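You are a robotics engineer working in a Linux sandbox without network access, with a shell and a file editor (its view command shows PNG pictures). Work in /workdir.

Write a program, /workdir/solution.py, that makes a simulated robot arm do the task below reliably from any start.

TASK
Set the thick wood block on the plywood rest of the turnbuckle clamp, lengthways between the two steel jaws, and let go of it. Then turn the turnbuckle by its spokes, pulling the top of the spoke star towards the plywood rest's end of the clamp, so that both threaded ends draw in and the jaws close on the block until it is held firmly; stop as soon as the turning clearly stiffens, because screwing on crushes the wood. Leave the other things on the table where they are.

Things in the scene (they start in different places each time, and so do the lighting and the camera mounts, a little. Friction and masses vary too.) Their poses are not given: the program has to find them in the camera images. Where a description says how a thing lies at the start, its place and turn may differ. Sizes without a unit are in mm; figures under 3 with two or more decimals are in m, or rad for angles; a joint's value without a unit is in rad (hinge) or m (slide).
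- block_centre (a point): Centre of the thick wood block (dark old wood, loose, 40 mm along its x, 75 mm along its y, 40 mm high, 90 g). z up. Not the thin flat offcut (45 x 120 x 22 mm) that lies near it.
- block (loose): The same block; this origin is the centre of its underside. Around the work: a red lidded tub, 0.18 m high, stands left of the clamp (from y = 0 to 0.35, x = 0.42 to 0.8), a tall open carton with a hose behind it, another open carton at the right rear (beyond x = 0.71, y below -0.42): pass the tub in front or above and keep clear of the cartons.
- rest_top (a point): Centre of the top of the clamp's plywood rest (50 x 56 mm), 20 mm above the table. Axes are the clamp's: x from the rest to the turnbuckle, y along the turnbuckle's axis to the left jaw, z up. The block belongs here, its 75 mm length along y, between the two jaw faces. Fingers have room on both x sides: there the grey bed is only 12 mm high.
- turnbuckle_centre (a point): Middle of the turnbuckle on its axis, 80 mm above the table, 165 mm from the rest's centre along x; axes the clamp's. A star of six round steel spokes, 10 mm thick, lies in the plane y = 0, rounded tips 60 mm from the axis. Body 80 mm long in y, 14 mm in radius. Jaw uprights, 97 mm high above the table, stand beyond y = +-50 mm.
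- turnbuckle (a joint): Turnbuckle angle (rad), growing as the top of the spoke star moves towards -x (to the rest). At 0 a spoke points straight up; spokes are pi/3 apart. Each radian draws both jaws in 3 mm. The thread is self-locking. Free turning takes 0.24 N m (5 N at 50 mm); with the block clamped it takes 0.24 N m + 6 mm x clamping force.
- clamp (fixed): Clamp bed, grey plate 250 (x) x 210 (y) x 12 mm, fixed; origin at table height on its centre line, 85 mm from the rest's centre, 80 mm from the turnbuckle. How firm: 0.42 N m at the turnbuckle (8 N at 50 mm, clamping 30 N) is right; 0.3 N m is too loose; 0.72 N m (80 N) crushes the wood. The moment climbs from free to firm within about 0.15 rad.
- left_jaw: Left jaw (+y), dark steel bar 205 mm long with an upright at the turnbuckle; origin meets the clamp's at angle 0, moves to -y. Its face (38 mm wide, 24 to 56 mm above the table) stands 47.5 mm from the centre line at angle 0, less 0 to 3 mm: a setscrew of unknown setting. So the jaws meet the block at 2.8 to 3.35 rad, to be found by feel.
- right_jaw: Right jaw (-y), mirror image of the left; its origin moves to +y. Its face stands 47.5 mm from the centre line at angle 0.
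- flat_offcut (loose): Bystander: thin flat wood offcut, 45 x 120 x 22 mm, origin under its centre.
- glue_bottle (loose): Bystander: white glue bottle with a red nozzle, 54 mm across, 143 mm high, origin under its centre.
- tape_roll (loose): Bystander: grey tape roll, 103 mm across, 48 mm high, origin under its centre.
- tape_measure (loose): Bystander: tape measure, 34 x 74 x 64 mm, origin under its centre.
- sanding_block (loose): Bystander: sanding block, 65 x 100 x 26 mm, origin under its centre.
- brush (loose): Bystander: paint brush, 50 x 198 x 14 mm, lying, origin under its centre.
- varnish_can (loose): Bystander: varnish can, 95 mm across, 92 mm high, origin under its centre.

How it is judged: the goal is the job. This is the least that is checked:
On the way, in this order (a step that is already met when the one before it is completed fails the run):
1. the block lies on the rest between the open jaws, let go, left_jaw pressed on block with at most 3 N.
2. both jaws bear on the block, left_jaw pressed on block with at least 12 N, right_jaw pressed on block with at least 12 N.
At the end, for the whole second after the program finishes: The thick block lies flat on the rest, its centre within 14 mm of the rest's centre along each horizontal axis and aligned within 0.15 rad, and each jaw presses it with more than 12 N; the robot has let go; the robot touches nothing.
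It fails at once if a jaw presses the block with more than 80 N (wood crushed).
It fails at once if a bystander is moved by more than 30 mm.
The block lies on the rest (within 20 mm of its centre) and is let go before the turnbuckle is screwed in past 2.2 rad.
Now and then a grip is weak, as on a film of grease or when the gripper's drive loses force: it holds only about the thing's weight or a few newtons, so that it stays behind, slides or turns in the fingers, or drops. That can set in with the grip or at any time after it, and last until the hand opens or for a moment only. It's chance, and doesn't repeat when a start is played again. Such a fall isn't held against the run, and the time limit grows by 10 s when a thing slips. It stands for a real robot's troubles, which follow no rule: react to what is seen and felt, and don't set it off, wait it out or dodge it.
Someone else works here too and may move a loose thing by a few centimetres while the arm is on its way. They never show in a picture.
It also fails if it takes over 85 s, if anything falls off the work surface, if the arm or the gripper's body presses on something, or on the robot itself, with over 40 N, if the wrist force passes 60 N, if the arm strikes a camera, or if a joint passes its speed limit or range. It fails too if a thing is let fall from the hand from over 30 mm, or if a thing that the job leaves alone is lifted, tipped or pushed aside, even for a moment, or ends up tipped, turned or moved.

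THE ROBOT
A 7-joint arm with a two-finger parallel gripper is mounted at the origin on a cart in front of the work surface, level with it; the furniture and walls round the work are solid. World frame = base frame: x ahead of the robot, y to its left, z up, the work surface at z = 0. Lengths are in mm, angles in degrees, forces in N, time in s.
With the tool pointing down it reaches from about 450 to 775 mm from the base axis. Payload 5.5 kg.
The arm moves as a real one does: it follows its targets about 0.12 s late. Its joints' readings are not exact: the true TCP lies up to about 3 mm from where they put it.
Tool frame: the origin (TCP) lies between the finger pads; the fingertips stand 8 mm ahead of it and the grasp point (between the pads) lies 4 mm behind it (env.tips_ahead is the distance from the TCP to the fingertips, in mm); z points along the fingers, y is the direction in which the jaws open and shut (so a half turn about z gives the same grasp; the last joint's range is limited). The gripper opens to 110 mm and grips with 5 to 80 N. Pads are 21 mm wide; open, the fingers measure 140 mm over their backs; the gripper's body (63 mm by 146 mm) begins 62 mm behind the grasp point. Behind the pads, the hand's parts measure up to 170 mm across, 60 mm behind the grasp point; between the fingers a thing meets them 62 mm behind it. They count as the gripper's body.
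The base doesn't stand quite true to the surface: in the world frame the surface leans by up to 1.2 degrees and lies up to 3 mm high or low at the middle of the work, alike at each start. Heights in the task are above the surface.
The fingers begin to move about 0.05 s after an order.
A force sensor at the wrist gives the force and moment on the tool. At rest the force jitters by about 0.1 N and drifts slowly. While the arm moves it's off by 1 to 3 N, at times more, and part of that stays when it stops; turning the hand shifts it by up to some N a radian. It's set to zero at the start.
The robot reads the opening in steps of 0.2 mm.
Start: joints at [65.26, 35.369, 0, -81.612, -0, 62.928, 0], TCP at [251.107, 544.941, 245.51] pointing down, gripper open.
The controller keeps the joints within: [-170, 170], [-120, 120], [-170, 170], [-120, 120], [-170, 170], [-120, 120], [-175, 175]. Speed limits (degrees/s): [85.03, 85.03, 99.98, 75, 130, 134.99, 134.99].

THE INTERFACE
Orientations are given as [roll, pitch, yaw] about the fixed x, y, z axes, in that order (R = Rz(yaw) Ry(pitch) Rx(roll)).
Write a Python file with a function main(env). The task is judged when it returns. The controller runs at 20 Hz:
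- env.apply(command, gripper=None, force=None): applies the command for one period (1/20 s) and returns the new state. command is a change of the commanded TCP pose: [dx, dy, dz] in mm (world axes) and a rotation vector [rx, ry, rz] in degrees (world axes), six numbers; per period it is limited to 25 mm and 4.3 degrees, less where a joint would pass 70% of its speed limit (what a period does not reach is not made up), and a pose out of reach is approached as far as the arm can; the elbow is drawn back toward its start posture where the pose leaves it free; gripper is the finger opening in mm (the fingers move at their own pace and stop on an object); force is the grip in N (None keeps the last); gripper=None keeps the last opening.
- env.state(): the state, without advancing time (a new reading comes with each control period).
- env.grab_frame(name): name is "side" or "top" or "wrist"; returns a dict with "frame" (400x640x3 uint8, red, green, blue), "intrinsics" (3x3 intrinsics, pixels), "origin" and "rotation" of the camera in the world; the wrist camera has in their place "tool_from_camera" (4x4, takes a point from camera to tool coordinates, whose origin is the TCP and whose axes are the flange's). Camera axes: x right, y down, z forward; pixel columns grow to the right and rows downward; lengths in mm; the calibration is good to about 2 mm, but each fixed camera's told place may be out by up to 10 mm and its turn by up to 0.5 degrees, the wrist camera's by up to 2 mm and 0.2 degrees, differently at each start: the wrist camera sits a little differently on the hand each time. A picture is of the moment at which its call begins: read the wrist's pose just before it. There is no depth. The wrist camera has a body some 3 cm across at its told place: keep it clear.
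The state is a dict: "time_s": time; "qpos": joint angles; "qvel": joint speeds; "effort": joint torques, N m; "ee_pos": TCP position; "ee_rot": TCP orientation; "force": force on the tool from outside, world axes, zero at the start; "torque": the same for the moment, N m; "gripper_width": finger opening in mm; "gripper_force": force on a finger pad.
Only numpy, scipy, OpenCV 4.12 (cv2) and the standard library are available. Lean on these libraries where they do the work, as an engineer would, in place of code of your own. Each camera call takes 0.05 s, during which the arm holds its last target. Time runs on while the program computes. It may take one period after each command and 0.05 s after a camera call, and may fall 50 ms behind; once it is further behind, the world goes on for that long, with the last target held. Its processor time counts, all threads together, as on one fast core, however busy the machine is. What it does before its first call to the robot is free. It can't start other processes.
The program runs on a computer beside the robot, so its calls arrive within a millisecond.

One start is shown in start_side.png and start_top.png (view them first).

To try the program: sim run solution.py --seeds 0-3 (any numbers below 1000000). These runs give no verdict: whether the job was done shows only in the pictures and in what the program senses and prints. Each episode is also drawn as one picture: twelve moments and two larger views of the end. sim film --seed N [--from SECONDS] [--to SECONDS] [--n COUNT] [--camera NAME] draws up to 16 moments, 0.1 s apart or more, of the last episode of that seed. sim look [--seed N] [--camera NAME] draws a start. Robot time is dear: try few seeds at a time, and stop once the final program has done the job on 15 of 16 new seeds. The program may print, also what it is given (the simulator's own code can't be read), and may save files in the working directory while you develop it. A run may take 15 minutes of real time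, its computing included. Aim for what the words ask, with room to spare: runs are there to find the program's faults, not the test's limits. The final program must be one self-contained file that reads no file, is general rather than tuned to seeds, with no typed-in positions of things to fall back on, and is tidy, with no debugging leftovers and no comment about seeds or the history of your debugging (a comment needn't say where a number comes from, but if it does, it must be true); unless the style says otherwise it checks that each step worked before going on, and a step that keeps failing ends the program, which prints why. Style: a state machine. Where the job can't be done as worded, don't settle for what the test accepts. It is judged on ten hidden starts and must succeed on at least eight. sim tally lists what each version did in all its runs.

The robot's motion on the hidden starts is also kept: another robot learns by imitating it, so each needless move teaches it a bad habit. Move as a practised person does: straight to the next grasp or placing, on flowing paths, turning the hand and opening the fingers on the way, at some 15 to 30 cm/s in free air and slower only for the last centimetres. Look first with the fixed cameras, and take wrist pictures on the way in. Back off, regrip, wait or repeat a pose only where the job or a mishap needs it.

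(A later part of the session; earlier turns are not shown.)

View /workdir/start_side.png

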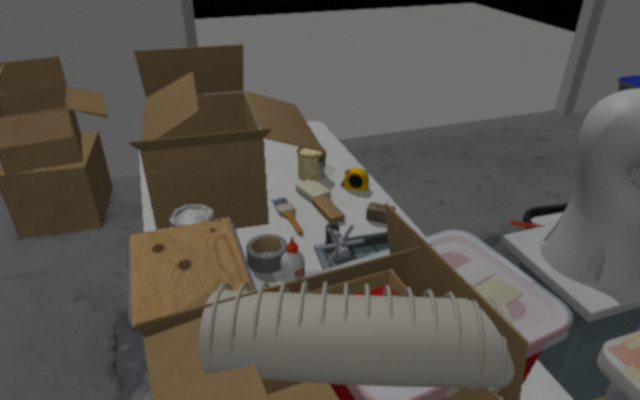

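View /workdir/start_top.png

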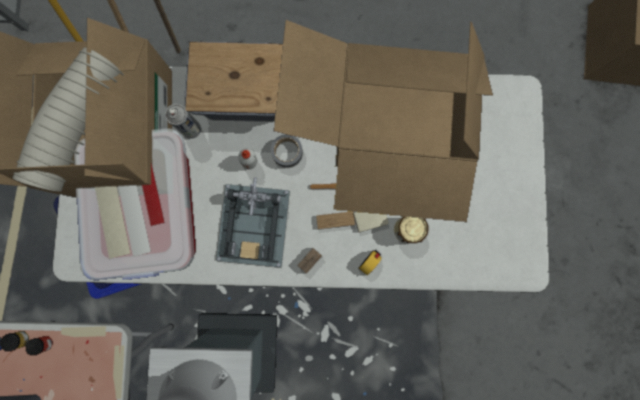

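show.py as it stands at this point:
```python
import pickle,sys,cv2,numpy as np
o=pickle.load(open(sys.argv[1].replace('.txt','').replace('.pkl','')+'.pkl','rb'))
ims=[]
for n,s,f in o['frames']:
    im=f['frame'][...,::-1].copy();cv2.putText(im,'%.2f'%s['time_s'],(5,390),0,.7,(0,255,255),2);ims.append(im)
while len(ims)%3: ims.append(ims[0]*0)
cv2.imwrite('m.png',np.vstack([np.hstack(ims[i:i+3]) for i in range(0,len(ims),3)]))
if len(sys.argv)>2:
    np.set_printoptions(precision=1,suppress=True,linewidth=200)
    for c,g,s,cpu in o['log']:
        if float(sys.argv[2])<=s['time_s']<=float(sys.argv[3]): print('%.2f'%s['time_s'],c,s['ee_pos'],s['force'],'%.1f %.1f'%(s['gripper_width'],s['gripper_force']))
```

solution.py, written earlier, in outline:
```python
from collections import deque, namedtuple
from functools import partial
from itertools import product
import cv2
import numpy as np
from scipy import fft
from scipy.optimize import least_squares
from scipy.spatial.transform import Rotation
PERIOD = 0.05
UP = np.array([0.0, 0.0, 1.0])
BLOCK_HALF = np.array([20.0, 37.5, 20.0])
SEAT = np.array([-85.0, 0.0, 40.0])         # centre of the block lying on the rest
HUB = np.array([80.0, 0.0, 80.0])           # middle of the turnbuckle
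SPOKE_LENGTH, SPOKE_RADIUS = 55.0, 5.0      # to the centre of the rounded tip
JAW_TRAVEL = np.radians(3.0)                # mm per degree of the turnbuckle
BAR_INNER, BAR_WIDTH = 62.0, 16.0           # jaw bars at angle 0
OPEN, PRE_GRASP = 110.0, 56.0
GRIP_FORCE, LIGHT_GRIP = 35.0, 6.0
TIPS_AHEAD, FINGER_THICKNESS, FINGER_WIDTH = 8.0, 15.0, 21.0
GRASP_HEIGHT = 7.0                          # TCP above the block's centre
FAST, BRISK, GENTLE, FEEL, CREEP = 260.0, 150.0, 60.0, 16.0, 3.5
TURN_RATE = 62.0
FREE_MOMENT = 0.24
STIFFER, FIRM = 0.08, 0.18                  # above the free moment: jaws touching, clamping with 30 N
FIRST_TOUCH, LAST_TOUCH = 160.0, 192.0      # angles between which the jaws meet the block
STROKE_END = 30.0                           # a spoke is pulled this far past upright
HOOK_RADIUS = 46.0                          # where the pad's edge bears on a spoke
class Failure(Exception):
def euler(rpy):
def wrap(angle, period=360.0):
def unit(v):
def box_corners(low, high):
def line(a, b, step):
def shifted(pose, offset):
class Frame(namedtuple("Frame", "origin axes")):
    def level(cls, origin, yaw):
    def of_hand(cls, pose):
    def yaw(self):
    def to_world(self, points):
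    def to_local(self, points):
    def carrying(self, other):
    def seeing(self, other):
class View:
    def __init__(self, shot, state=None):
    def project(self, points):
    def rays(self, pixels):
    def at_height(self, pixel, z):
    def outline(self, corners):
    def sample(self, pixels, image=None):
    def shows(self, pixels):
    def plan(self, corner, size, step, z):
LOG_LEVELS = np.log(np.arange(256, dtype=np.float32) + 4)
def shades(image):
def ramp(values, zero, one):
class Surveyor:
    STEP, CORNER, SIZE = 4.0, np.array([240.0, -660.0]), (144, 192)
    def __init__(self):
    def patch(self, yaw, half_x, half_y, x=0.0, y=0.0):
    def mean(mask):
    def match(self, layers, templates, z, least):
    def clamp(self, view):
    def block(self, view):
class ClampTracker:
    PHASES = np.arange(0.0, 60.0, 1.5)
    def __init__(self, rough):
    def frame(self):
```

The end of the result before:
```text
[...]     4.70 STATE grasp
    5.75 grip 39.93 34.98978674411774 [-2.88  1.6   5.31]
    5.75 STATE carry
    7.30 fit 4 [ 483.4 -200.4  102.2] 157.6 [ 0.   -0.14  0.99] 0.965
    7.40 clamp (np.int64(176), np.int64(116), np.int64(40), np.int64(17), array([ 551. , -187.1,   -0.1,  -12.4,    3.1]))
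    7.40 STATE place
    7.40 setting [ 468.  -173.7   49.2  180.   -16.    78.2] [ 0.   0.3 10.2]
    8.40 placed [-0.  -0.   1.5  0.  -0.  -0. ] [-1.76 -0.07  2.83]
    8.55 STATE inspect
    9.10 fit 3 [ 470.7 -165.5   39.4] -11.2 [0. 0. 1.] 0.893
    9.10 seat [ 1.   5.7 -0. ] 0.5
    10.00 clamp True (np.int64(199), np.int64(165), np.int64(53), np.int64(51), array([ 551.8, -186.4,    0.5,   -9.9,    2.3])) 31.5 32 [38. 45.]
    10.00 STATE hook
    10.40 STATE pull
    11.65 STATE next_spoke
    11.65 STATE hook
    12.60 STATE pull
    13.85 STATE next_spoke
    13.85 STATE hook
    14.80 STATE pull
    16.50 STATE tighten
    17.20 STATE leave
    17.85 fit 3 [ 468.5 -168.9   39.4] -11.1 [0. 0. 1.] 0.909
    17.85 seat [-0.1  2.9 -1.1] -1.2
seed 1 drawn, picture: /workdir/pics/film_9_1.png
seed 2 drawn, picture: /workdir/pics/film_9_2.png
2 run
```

```bash
cd /workdir; grep -E ' (M|H|lost) ' d/r_9221229816.txt | tail -65; python3 show.py d/r_9221205621; cp m.png m2.png;  python3 show.py d/r_9221229816 21.4 22; python3 -c "
import cv2;a=cv2.imread('m.png');cv2.imwrite('m.png',a[400:2000])"
```

View /workdir/m.png

View /workdir/m2.png

```text
7.45 lost [-0.5 -0.6 -0.5 -0.2  0.5 -0.1]
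7.50 lost [-0.3 -0.3 -0.2 -0.1  0.9 -0. ]
7.55 lost [-0.3 -0.2 -0.  -0.1  1.3 -0. ]
7.60 lost [-0.3 -0.3  0.1 -0.1  1.8 -0. ]
7.65 lost [-0.3 -0.4  0.2 -0.1  2.4 -0. ]
7.70 lost [-0.4 -0.5  0.2 -0.1  2.9 -0. ]
7.75 lost [-0.5 -0.5  0.3 -0.2  3.3 -0. ]
7.80 lost [-0.5 -0.6  0.7 -0.2  3.4 -0. ]
7.85 lost [-0.5 -0.5  1.1 -0.2  3.2 -0. ]
7.90 lost [-0.4 -0.4  1.4 -0.1  2.7 -0. ]
7.95 lost [-0.3 -0.2  1.3 -0.1  2.  -0. ]
8.00 lost [-0.2 -0.   1.  -0.1  1.3  0. ]
8.15 lost [ 0.   0.2  1.3 -0.   0.8  0.1]
9.85 lost [-0.9 -0.8 -1.7  0.1 -0.3 -0.1]
10.35 lost [ 0.2  0.4 -2.3 -0.2 -0.6  0.1]
10.40 lost [ 1.5  0.3 -2.4 -0.1 -1.  -0. ]
10.45 lost [ 2.5  0.4 -2.9 -0.1 -1.4 -0. ]
10.50 lost [ 3.3  0.5 -3.4 -0.1 -1.7 -0.1]
10.55 lost [ 3.6  0.5 -3.5 -0.1 -1.8 -0.1]
10.60 lost [ 3.1  0.4 -3.  -0.1 -1.6 -0.1]
10.65 lost [ 2.2  0.2 -2.1 -0.1 -1.1 -0.1]
10.70 lost [ 1.5  0.1 -1.2 -0.  -0.7 -0. ]
16.37 lost [ 0.4  0.4 -0.6 -0.1  1.   0. ]
16.42 lost [ 0.1  0.2 -0.1 -0.1  1.3  0. ]
16.47 lost [-0.   0.2  0.1 -0.1  1.7  0. ]
16.52 lost [-0.1  0.2  0.2 -0.1  2.2  0. ]
16.57 lost [-0.2  0.2  0.2 -0.1  2.7 -0. ]
16.62 lost [-0.3  0.2  0.4 -0.1  3.1 -0. ]
16.67 lost [-0.4  0.2  0.8 -0.1  3.1 -0. ]
16.72 lost [-0.4  0.1  1.1 -0.1  2.7 -0. ]
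16.77 lost [-0.3  0.1  1.1 -0.1  2.1 -0. ]
16.97 lost [ 0.   0.6  1.9 -0.1  1.7  0.1]
17.02 lost [ 0.   0.1  1.2 -0.   0.8  0. ]
18.47 lost [ 2.1  0.  -1.4 -0.1 -0.6 -0.1]
18.52 lost [ 2.6  0.1 -1.6 -0.1 -0.9 -0.1]
18.57 lost [ 2.8  0.2 -1.7 -0.1 -1.  -0.1]
18.62 lost [ 2.4  0.2 -1.4 -0.1 -0.9 -0.1]
18.67 lost [ 1.7  0.1 -0.9 -0.  -0.7 -0.1]
18.87 lost [ 1.6  0.1 -0.1  0.1 -0.5 -0. ]
24.22 M -44.7 75.3 0.323 free 0.240 [10.   1.4 -1.4] 8.03
24.27 M -42.1 77.9 0.174 free 0.240 [9.8 1.3 2.6] 8.1
24.32 M -39.3 80.7 0.218 free 0.240 [10.2  0.5  2.5] 8.52
24.37 M -36.3 83.7 0.225 free 0.240 [9.4 1.3 1.8] 7.64
24.42 M -33.3 86.7 0.222 free 0.240 [8.3 1.2 1.2] 6.69
24.47 M -30.3 89.7 0.219 free 0.240 [7.4 0.8 0.4] 5.72
24.52 M -27.3 92.7 0.244 free 0.240 [ 7.   1.  -1.5] 4.81
24.57 M -24.2 95.8 0.238 free 0.240 [ 5.1  0.5 -2.5] 4.02
24.62 M -21.2 98.8 0.255 free 0.240 [ 4.9  0.7 -3.9] 3.68
24.67 M -18.2 101.8 0.297 free 0.240 [ 5.8  1.1 -4.2] 4.41
24.72 M -15.3 104.7 0.358 free 0.240 [ 6.9  1.1 -5.1] 5.31
24.77 M -12.4 107.6 0.436 free 0.240 [ 8.6  0.4 -6.4] 6.48
24.82 M -9.7 110.3 0.382 free 0.240 [ 4.   1.7 -4.8] 6.1
26.07 M -9.8 110.2 0.036 free 0.240 [ 2.1  1.1 -0.4] 0.59
26.12 M -9.6 110.4 0.135 free 0.240 [ 3.6  1.  -1.8] 2.05
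26.17 M -9.5 110.5 0.256 free 0.240 [ 5.4  0.8 -3.5] 3.83
26.22 M -9.3 110.7 0.530 free 0.240 [10.1 -0.  -7.6] 7.85
26.27 M -8.6 111.4 0.528 free 0.240 [ 9.9 -0.7 -8.3] 7.71
26.32 M -7.6 112.4 0.503 free 0.240 [ 8.   0.3 -6.8] 7.72
21.42 [ 0.  -0.4 -5.5 -1.2 -0.2 -0. ] [ 486.9 -212.8  108.6] [1.5 0.3 0.1] 39.9 35.0
21.47 [ 0.  -0.2 -5.7 -0.6 -0.1  0. ] [ 487.  -213.1  104.6] [ 1.2  0.7 -0.3] 39.9 35.0
21.52 [ 0. -0. -6. -0. -0. -0.] [ 487.1 -213.1   99.8] [ 0.7  1.9 -0.9] 39.9 35.0
21.57 [ 0.   0.  -5.6  0.   0.   0. ] [ 487.1 -213.1   94.4] [ 0.6  0.9 -0.8] 39.9 35.0
21.62 [ 0.  0. -5.  0.  0.  0.] [ 487.2 -213.2   88.8] [ 0.6  0.9 -1.4] 39.9 35.0
21.67 [ 0.   0.  -4.4  0.   0.   0. ] [ 487.1 -213.3   83.4] [ 1.1  1.1 -1.3] 39.9 35.0
21.72 [ 0.   0.  -3.8  0.   0.   0. ] [ 487.1 -213.3   78.4] [ 1.2  0.7 -1.1] 39.9 35.0
21.77 [ 0.   0.  -3.2  0.   0.   0. ] [ 487.  -213.3   74. ] [-1.5  8.4 17. ] 39.9 35.0
21.82 [ 0.6  0.6  8.1 -0.1 -0.1  0.1] [ 487.  -212.8   70.7] [-0.5  9.9 12.1] 39.9 35.0
21.87 [0. 0. 0. 0. 0. 0.] [ 487.  -212.8   70.6] [ 0.3  0.5 -1.4] 48.9 0.0
21.92 [0. 0. 0. 0. 0. 0.] [ 487.4 -212.8   72.3] [0.9 1.  0.6] 65.8 0.0
21.97 [0. 0. 2. 0. 0. 0.] [ 487.6 -212.8   73.4] [ 1.   1.  -0.8] 85.4 0.0
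```

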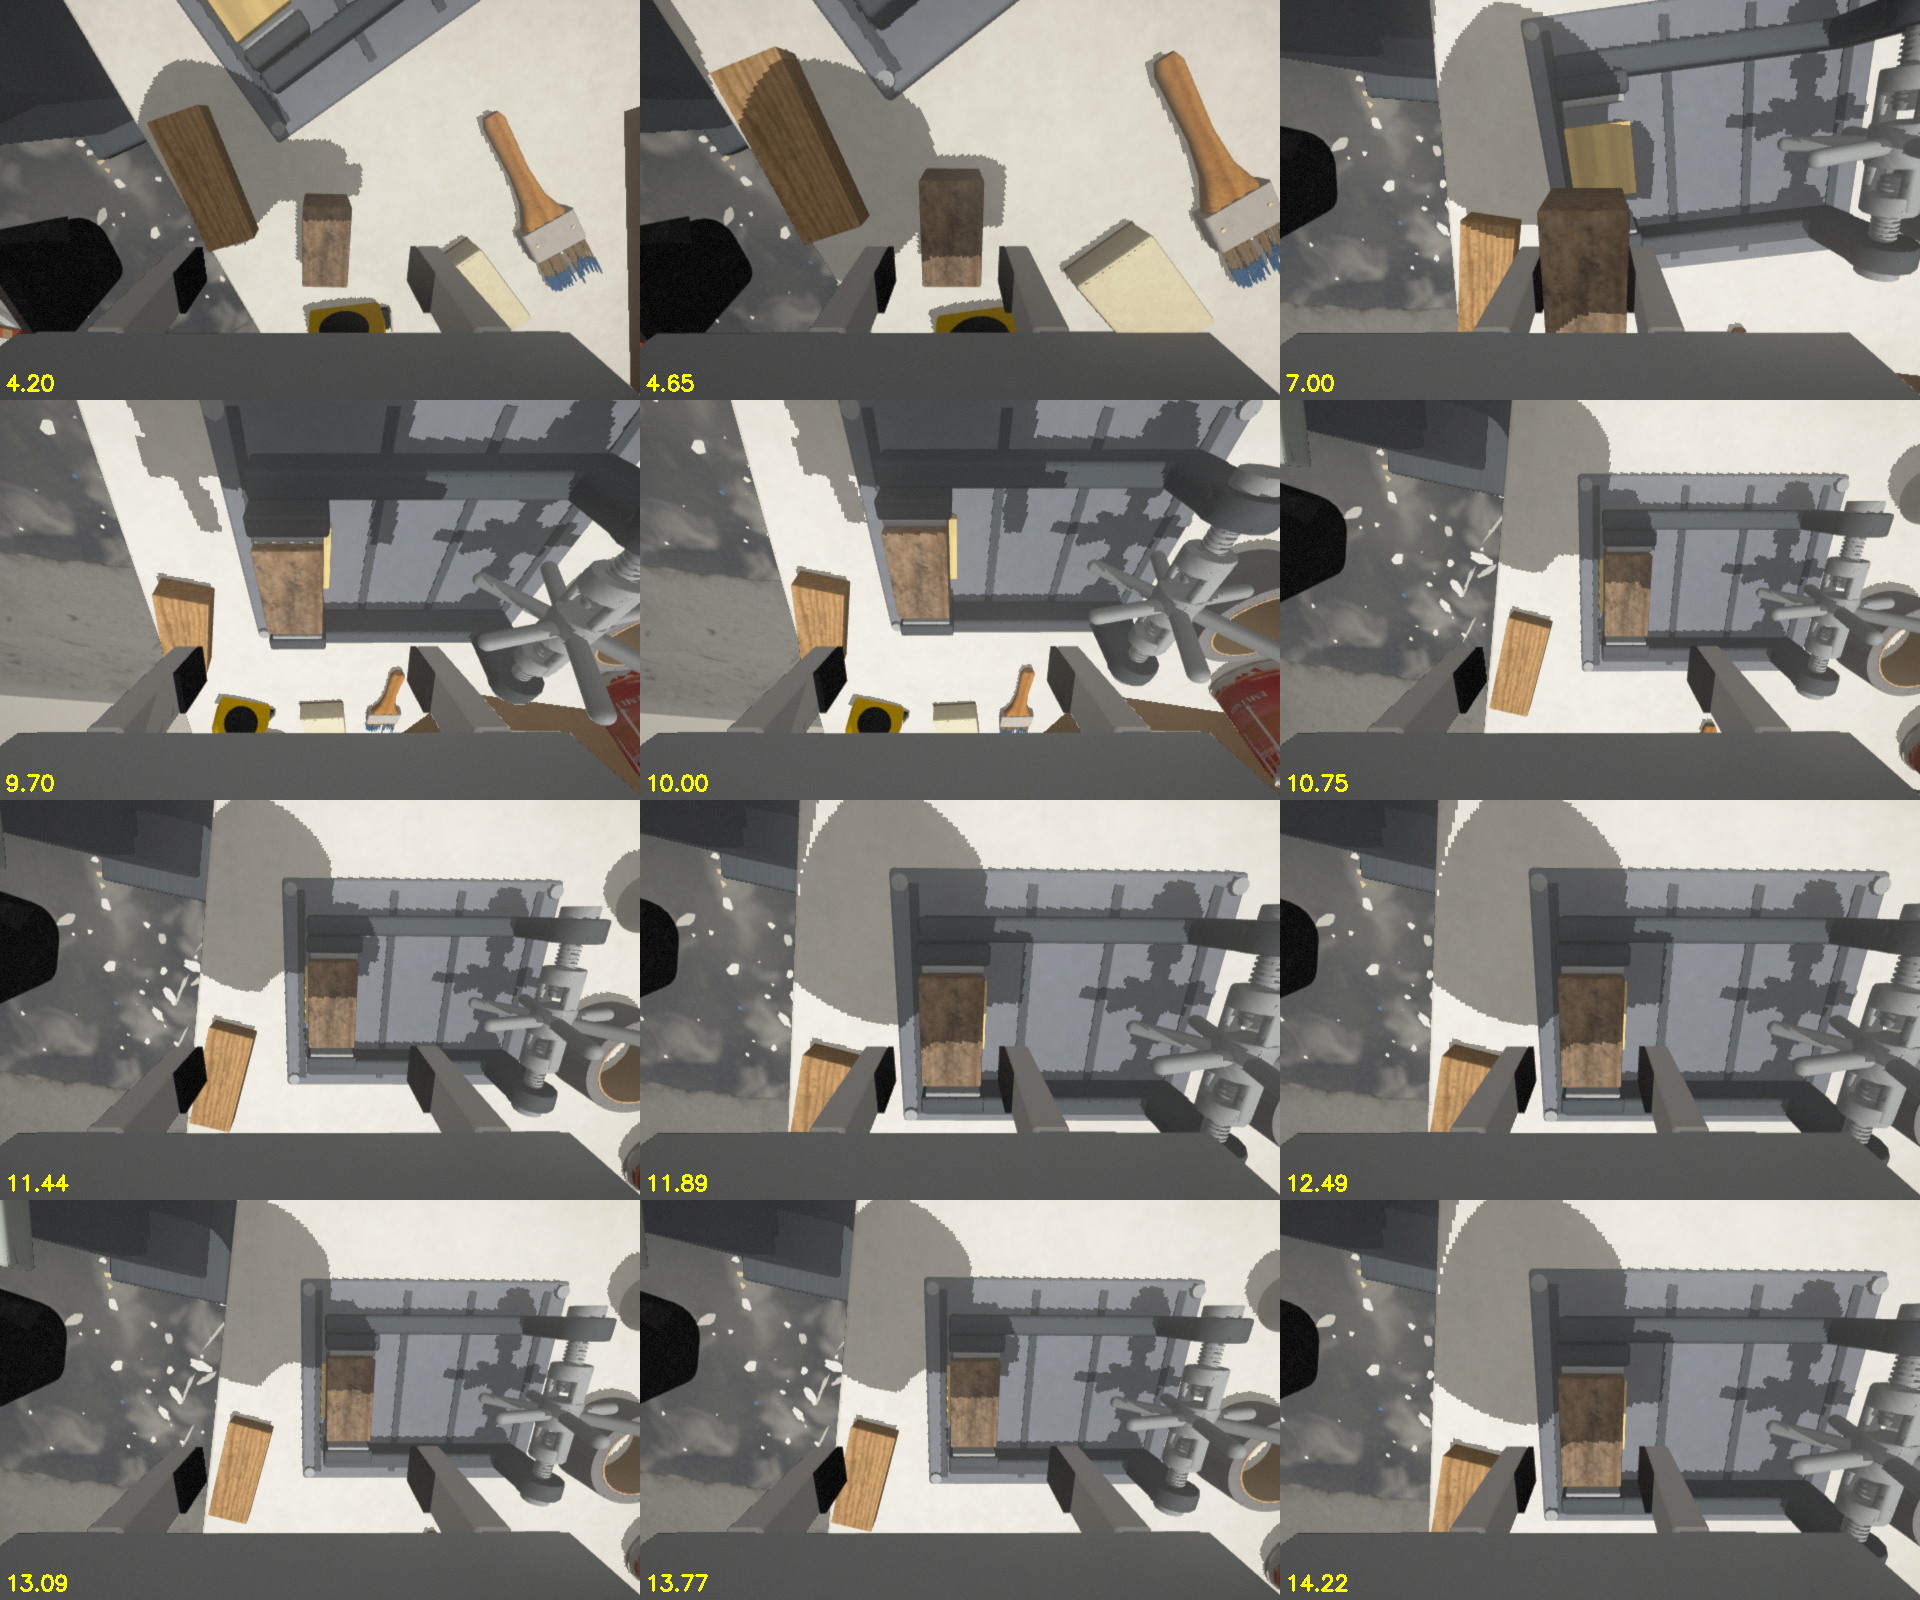

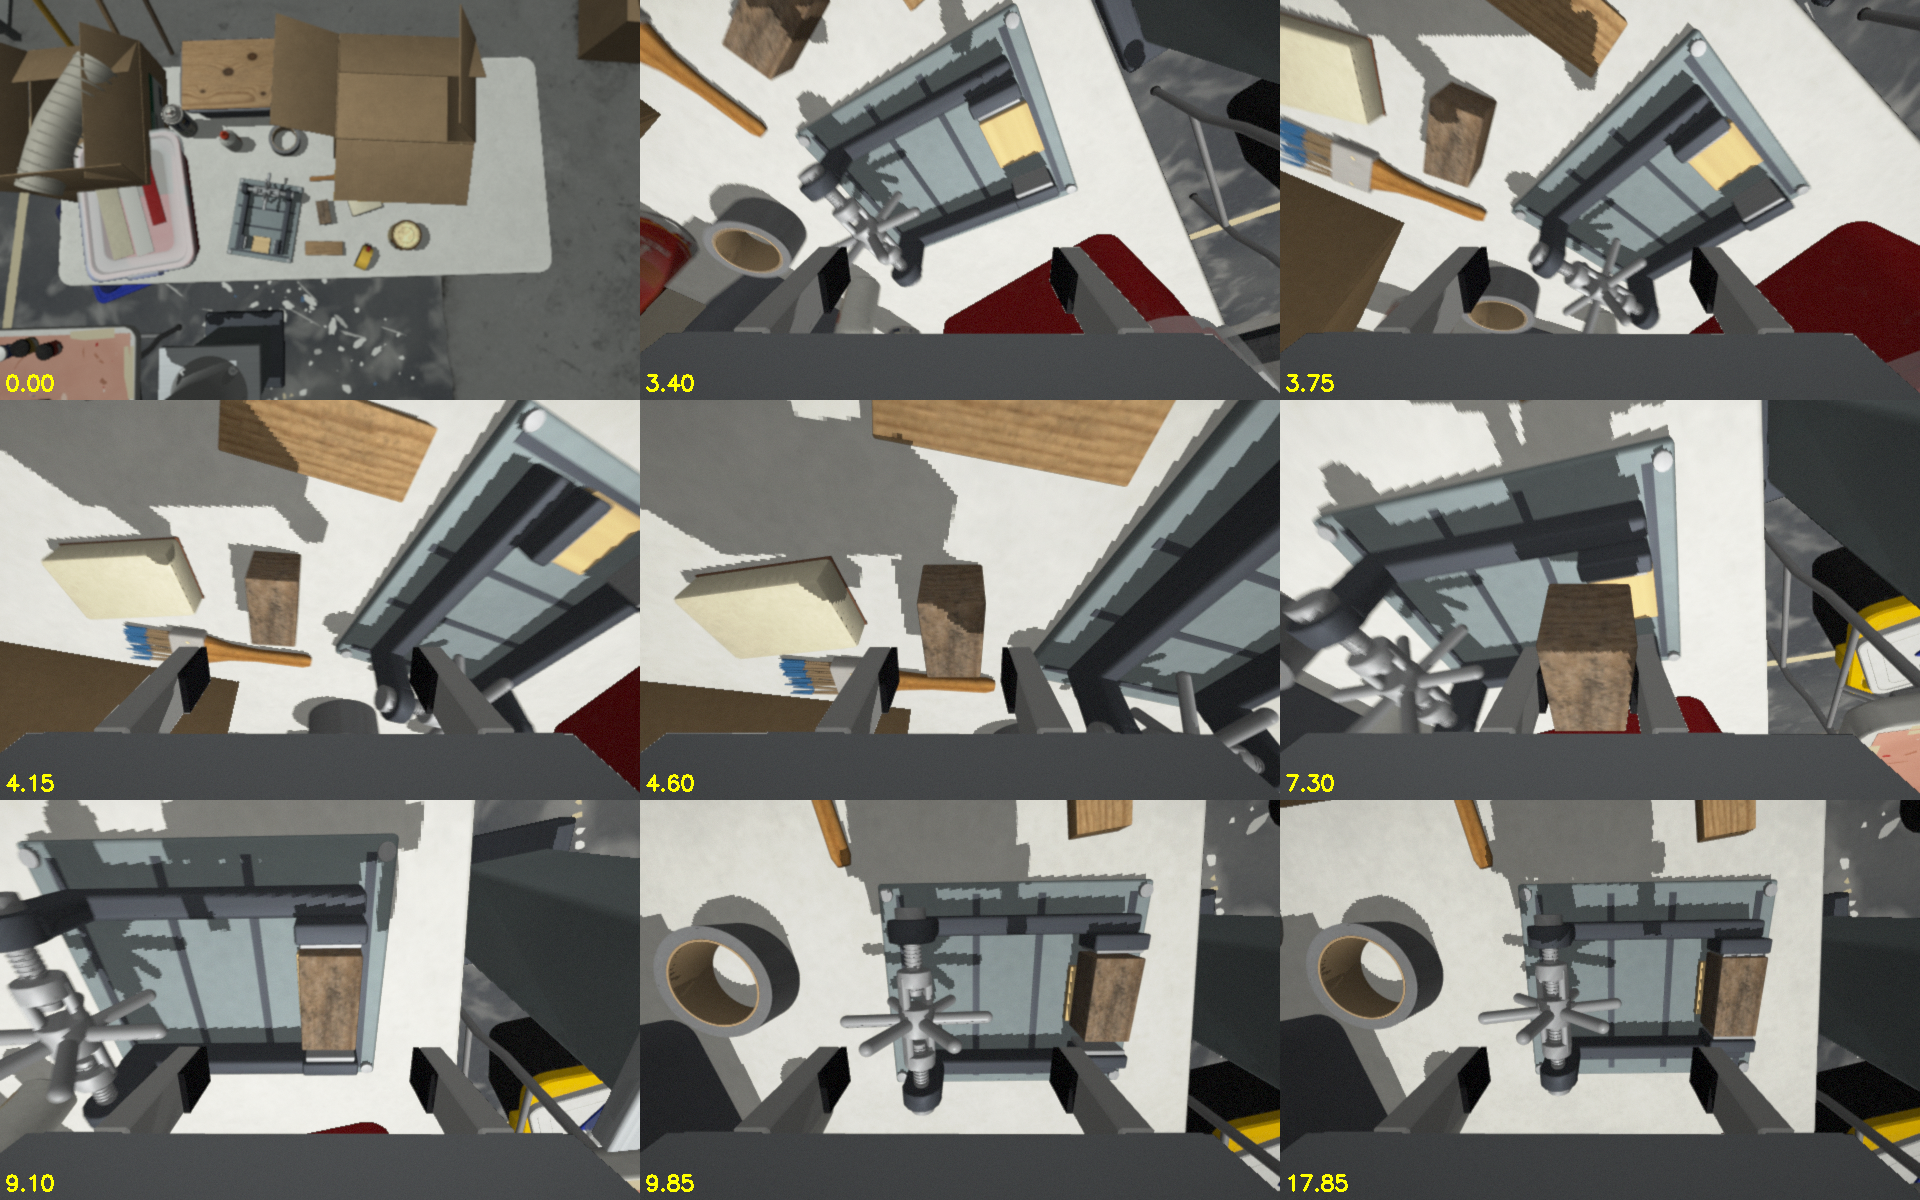

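```bash
cd /workdir; cat > t12.py <<'E'
from solution import *
np.set_printoptions(precision=2,suppress=True,linewidth=200)
K=np.array([[430.907,0,319.855],[0,430.907,201.223],[0,0,1]]);S=Surveyor();R=[]
for s in range(46):
    im=cv2.imread(f'tops/{s}.png')[...,::-1].copy()
    v=View(dict(frame=im,intrinsics=K,origin=[471.854,-356.772,1377.32],rotation=[-175.346,-0.184,-91.093]))
    c,b=S.clamp(v),S.block(v);T=np.log(np.median(im[215:275,290:520].reshape(-1,3),0)+4)
    def col(P):
        l=np.log(v.sample(v.project(P)).mean(0)+4)-T;return [l[1],l[0]-l[1],l[1]-l[2]]
    g=np.array(list(product((-8,0,8),(-12,0,12),(0,))))
    R.append(col(c.to_world(g+(-85,0,20)))+col(b.to_world(g+(0,0,20)))+col(c.to_world(g+(0,0,12))))
R=np.array(R);print(R[[0,1,2,25]]);print(R.min(0),R.max(0));print(np.sort(R[:,2]-R[:,5]));print(np.sort(R[:,0]-R[:,3]));print(np.argsort(R[:,2]-R[:,5])[:6],np.argsort(R[:,5])[:5],np.argsort(-R[:,5])[:5],np.argsort(-R[:,7]-R[:,8])[:5])
import pickle
L=lambda n:[View(f,s) for k,s,f in pickle.load(open(f'd/r_{n}.pkl','rb'))['frames'] if k=='wrist']
A,B=L(9221229816),L(9221205621);rows=[]
for v in (A[4],A[9],A[-2],A[-1],B[4],B[6]):
    l,r,w=shades(cv2.blur(v.image,(3,3)))
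    g=lambda x,a,b:cv2.applyColorMap((ramp(x,a,b)*255).astype(np.uint8),cv2.COLORMAP_JET)
    rows.append(np.hstack([i[60:340,100:560] for i in(v.image[...,::-1],g(r,-.05,.3),g(w-r,0,.4),g(l,-1.2,0))]))
cv2.imwrite('m.png',np.vstack(rows))
E
python3 t12.py
```

View /workdir/m.png

```text
[[-0.17  0.13  0.24 -0.72  0.13  0.13 -0.27 -0.05 -0.05]
 [-0.16  0.11  0.27 -0.75  0.13  0.13 -0.53 -0.04 -0.09]
 [-0.06  0.13  0.24 -0.71  0.14  0.13 -0.32 -0.07 -0.05]
 [-0.44  0.12  0.19 -0.63  0.11  0.11 -0.78 -0.03 -0.06]]
[-0.44 -0.    0.19 -0.81  0.1   0.09 -0.78 -0.09 -0.09] [ 0.    0.2   0.31 -0.54  0.18  0.21 -0.17  0.01  0.01]
[0.07 0.09 0.09 0.09 0.09 0.1  0.1  0.1  0.1  0.1  0.1  0.1  0.11 0.11 0.11 0.11 0.11 0.11 0.11 0.11 0.12 0.12 0.12 0.12 0.12 0.12 0.12 0.12 0.12 0.13 0.13 0.13 0.13 0.13 0.13 0.13 0.13 0.14 0.14
 0.14 0.14 0.14 0.15 0.15 0.15 0.15]
[0.19 0.4  0.42 0.42 0.44 0.45 0.46 0.47 0.48 0.49 0.49 0.5  0.5  0.51 0.51 0.52 0.53 0.54 0.54 0.54 0.55 0.55 0.55 0.55 0.55 0.56 0.56 0.57 0.59 0.59 0.6  0.6  0.6  0.61 0.61 0.63 0.63 0.64 0.64
 0.64 0.65 0.65 0.66 0.66 0.67 0.67]
[25 37 26 13 31 14] [17 35 21 34 19] [ 8  5  4 22 39] [ 8  5 16 36 43]
```

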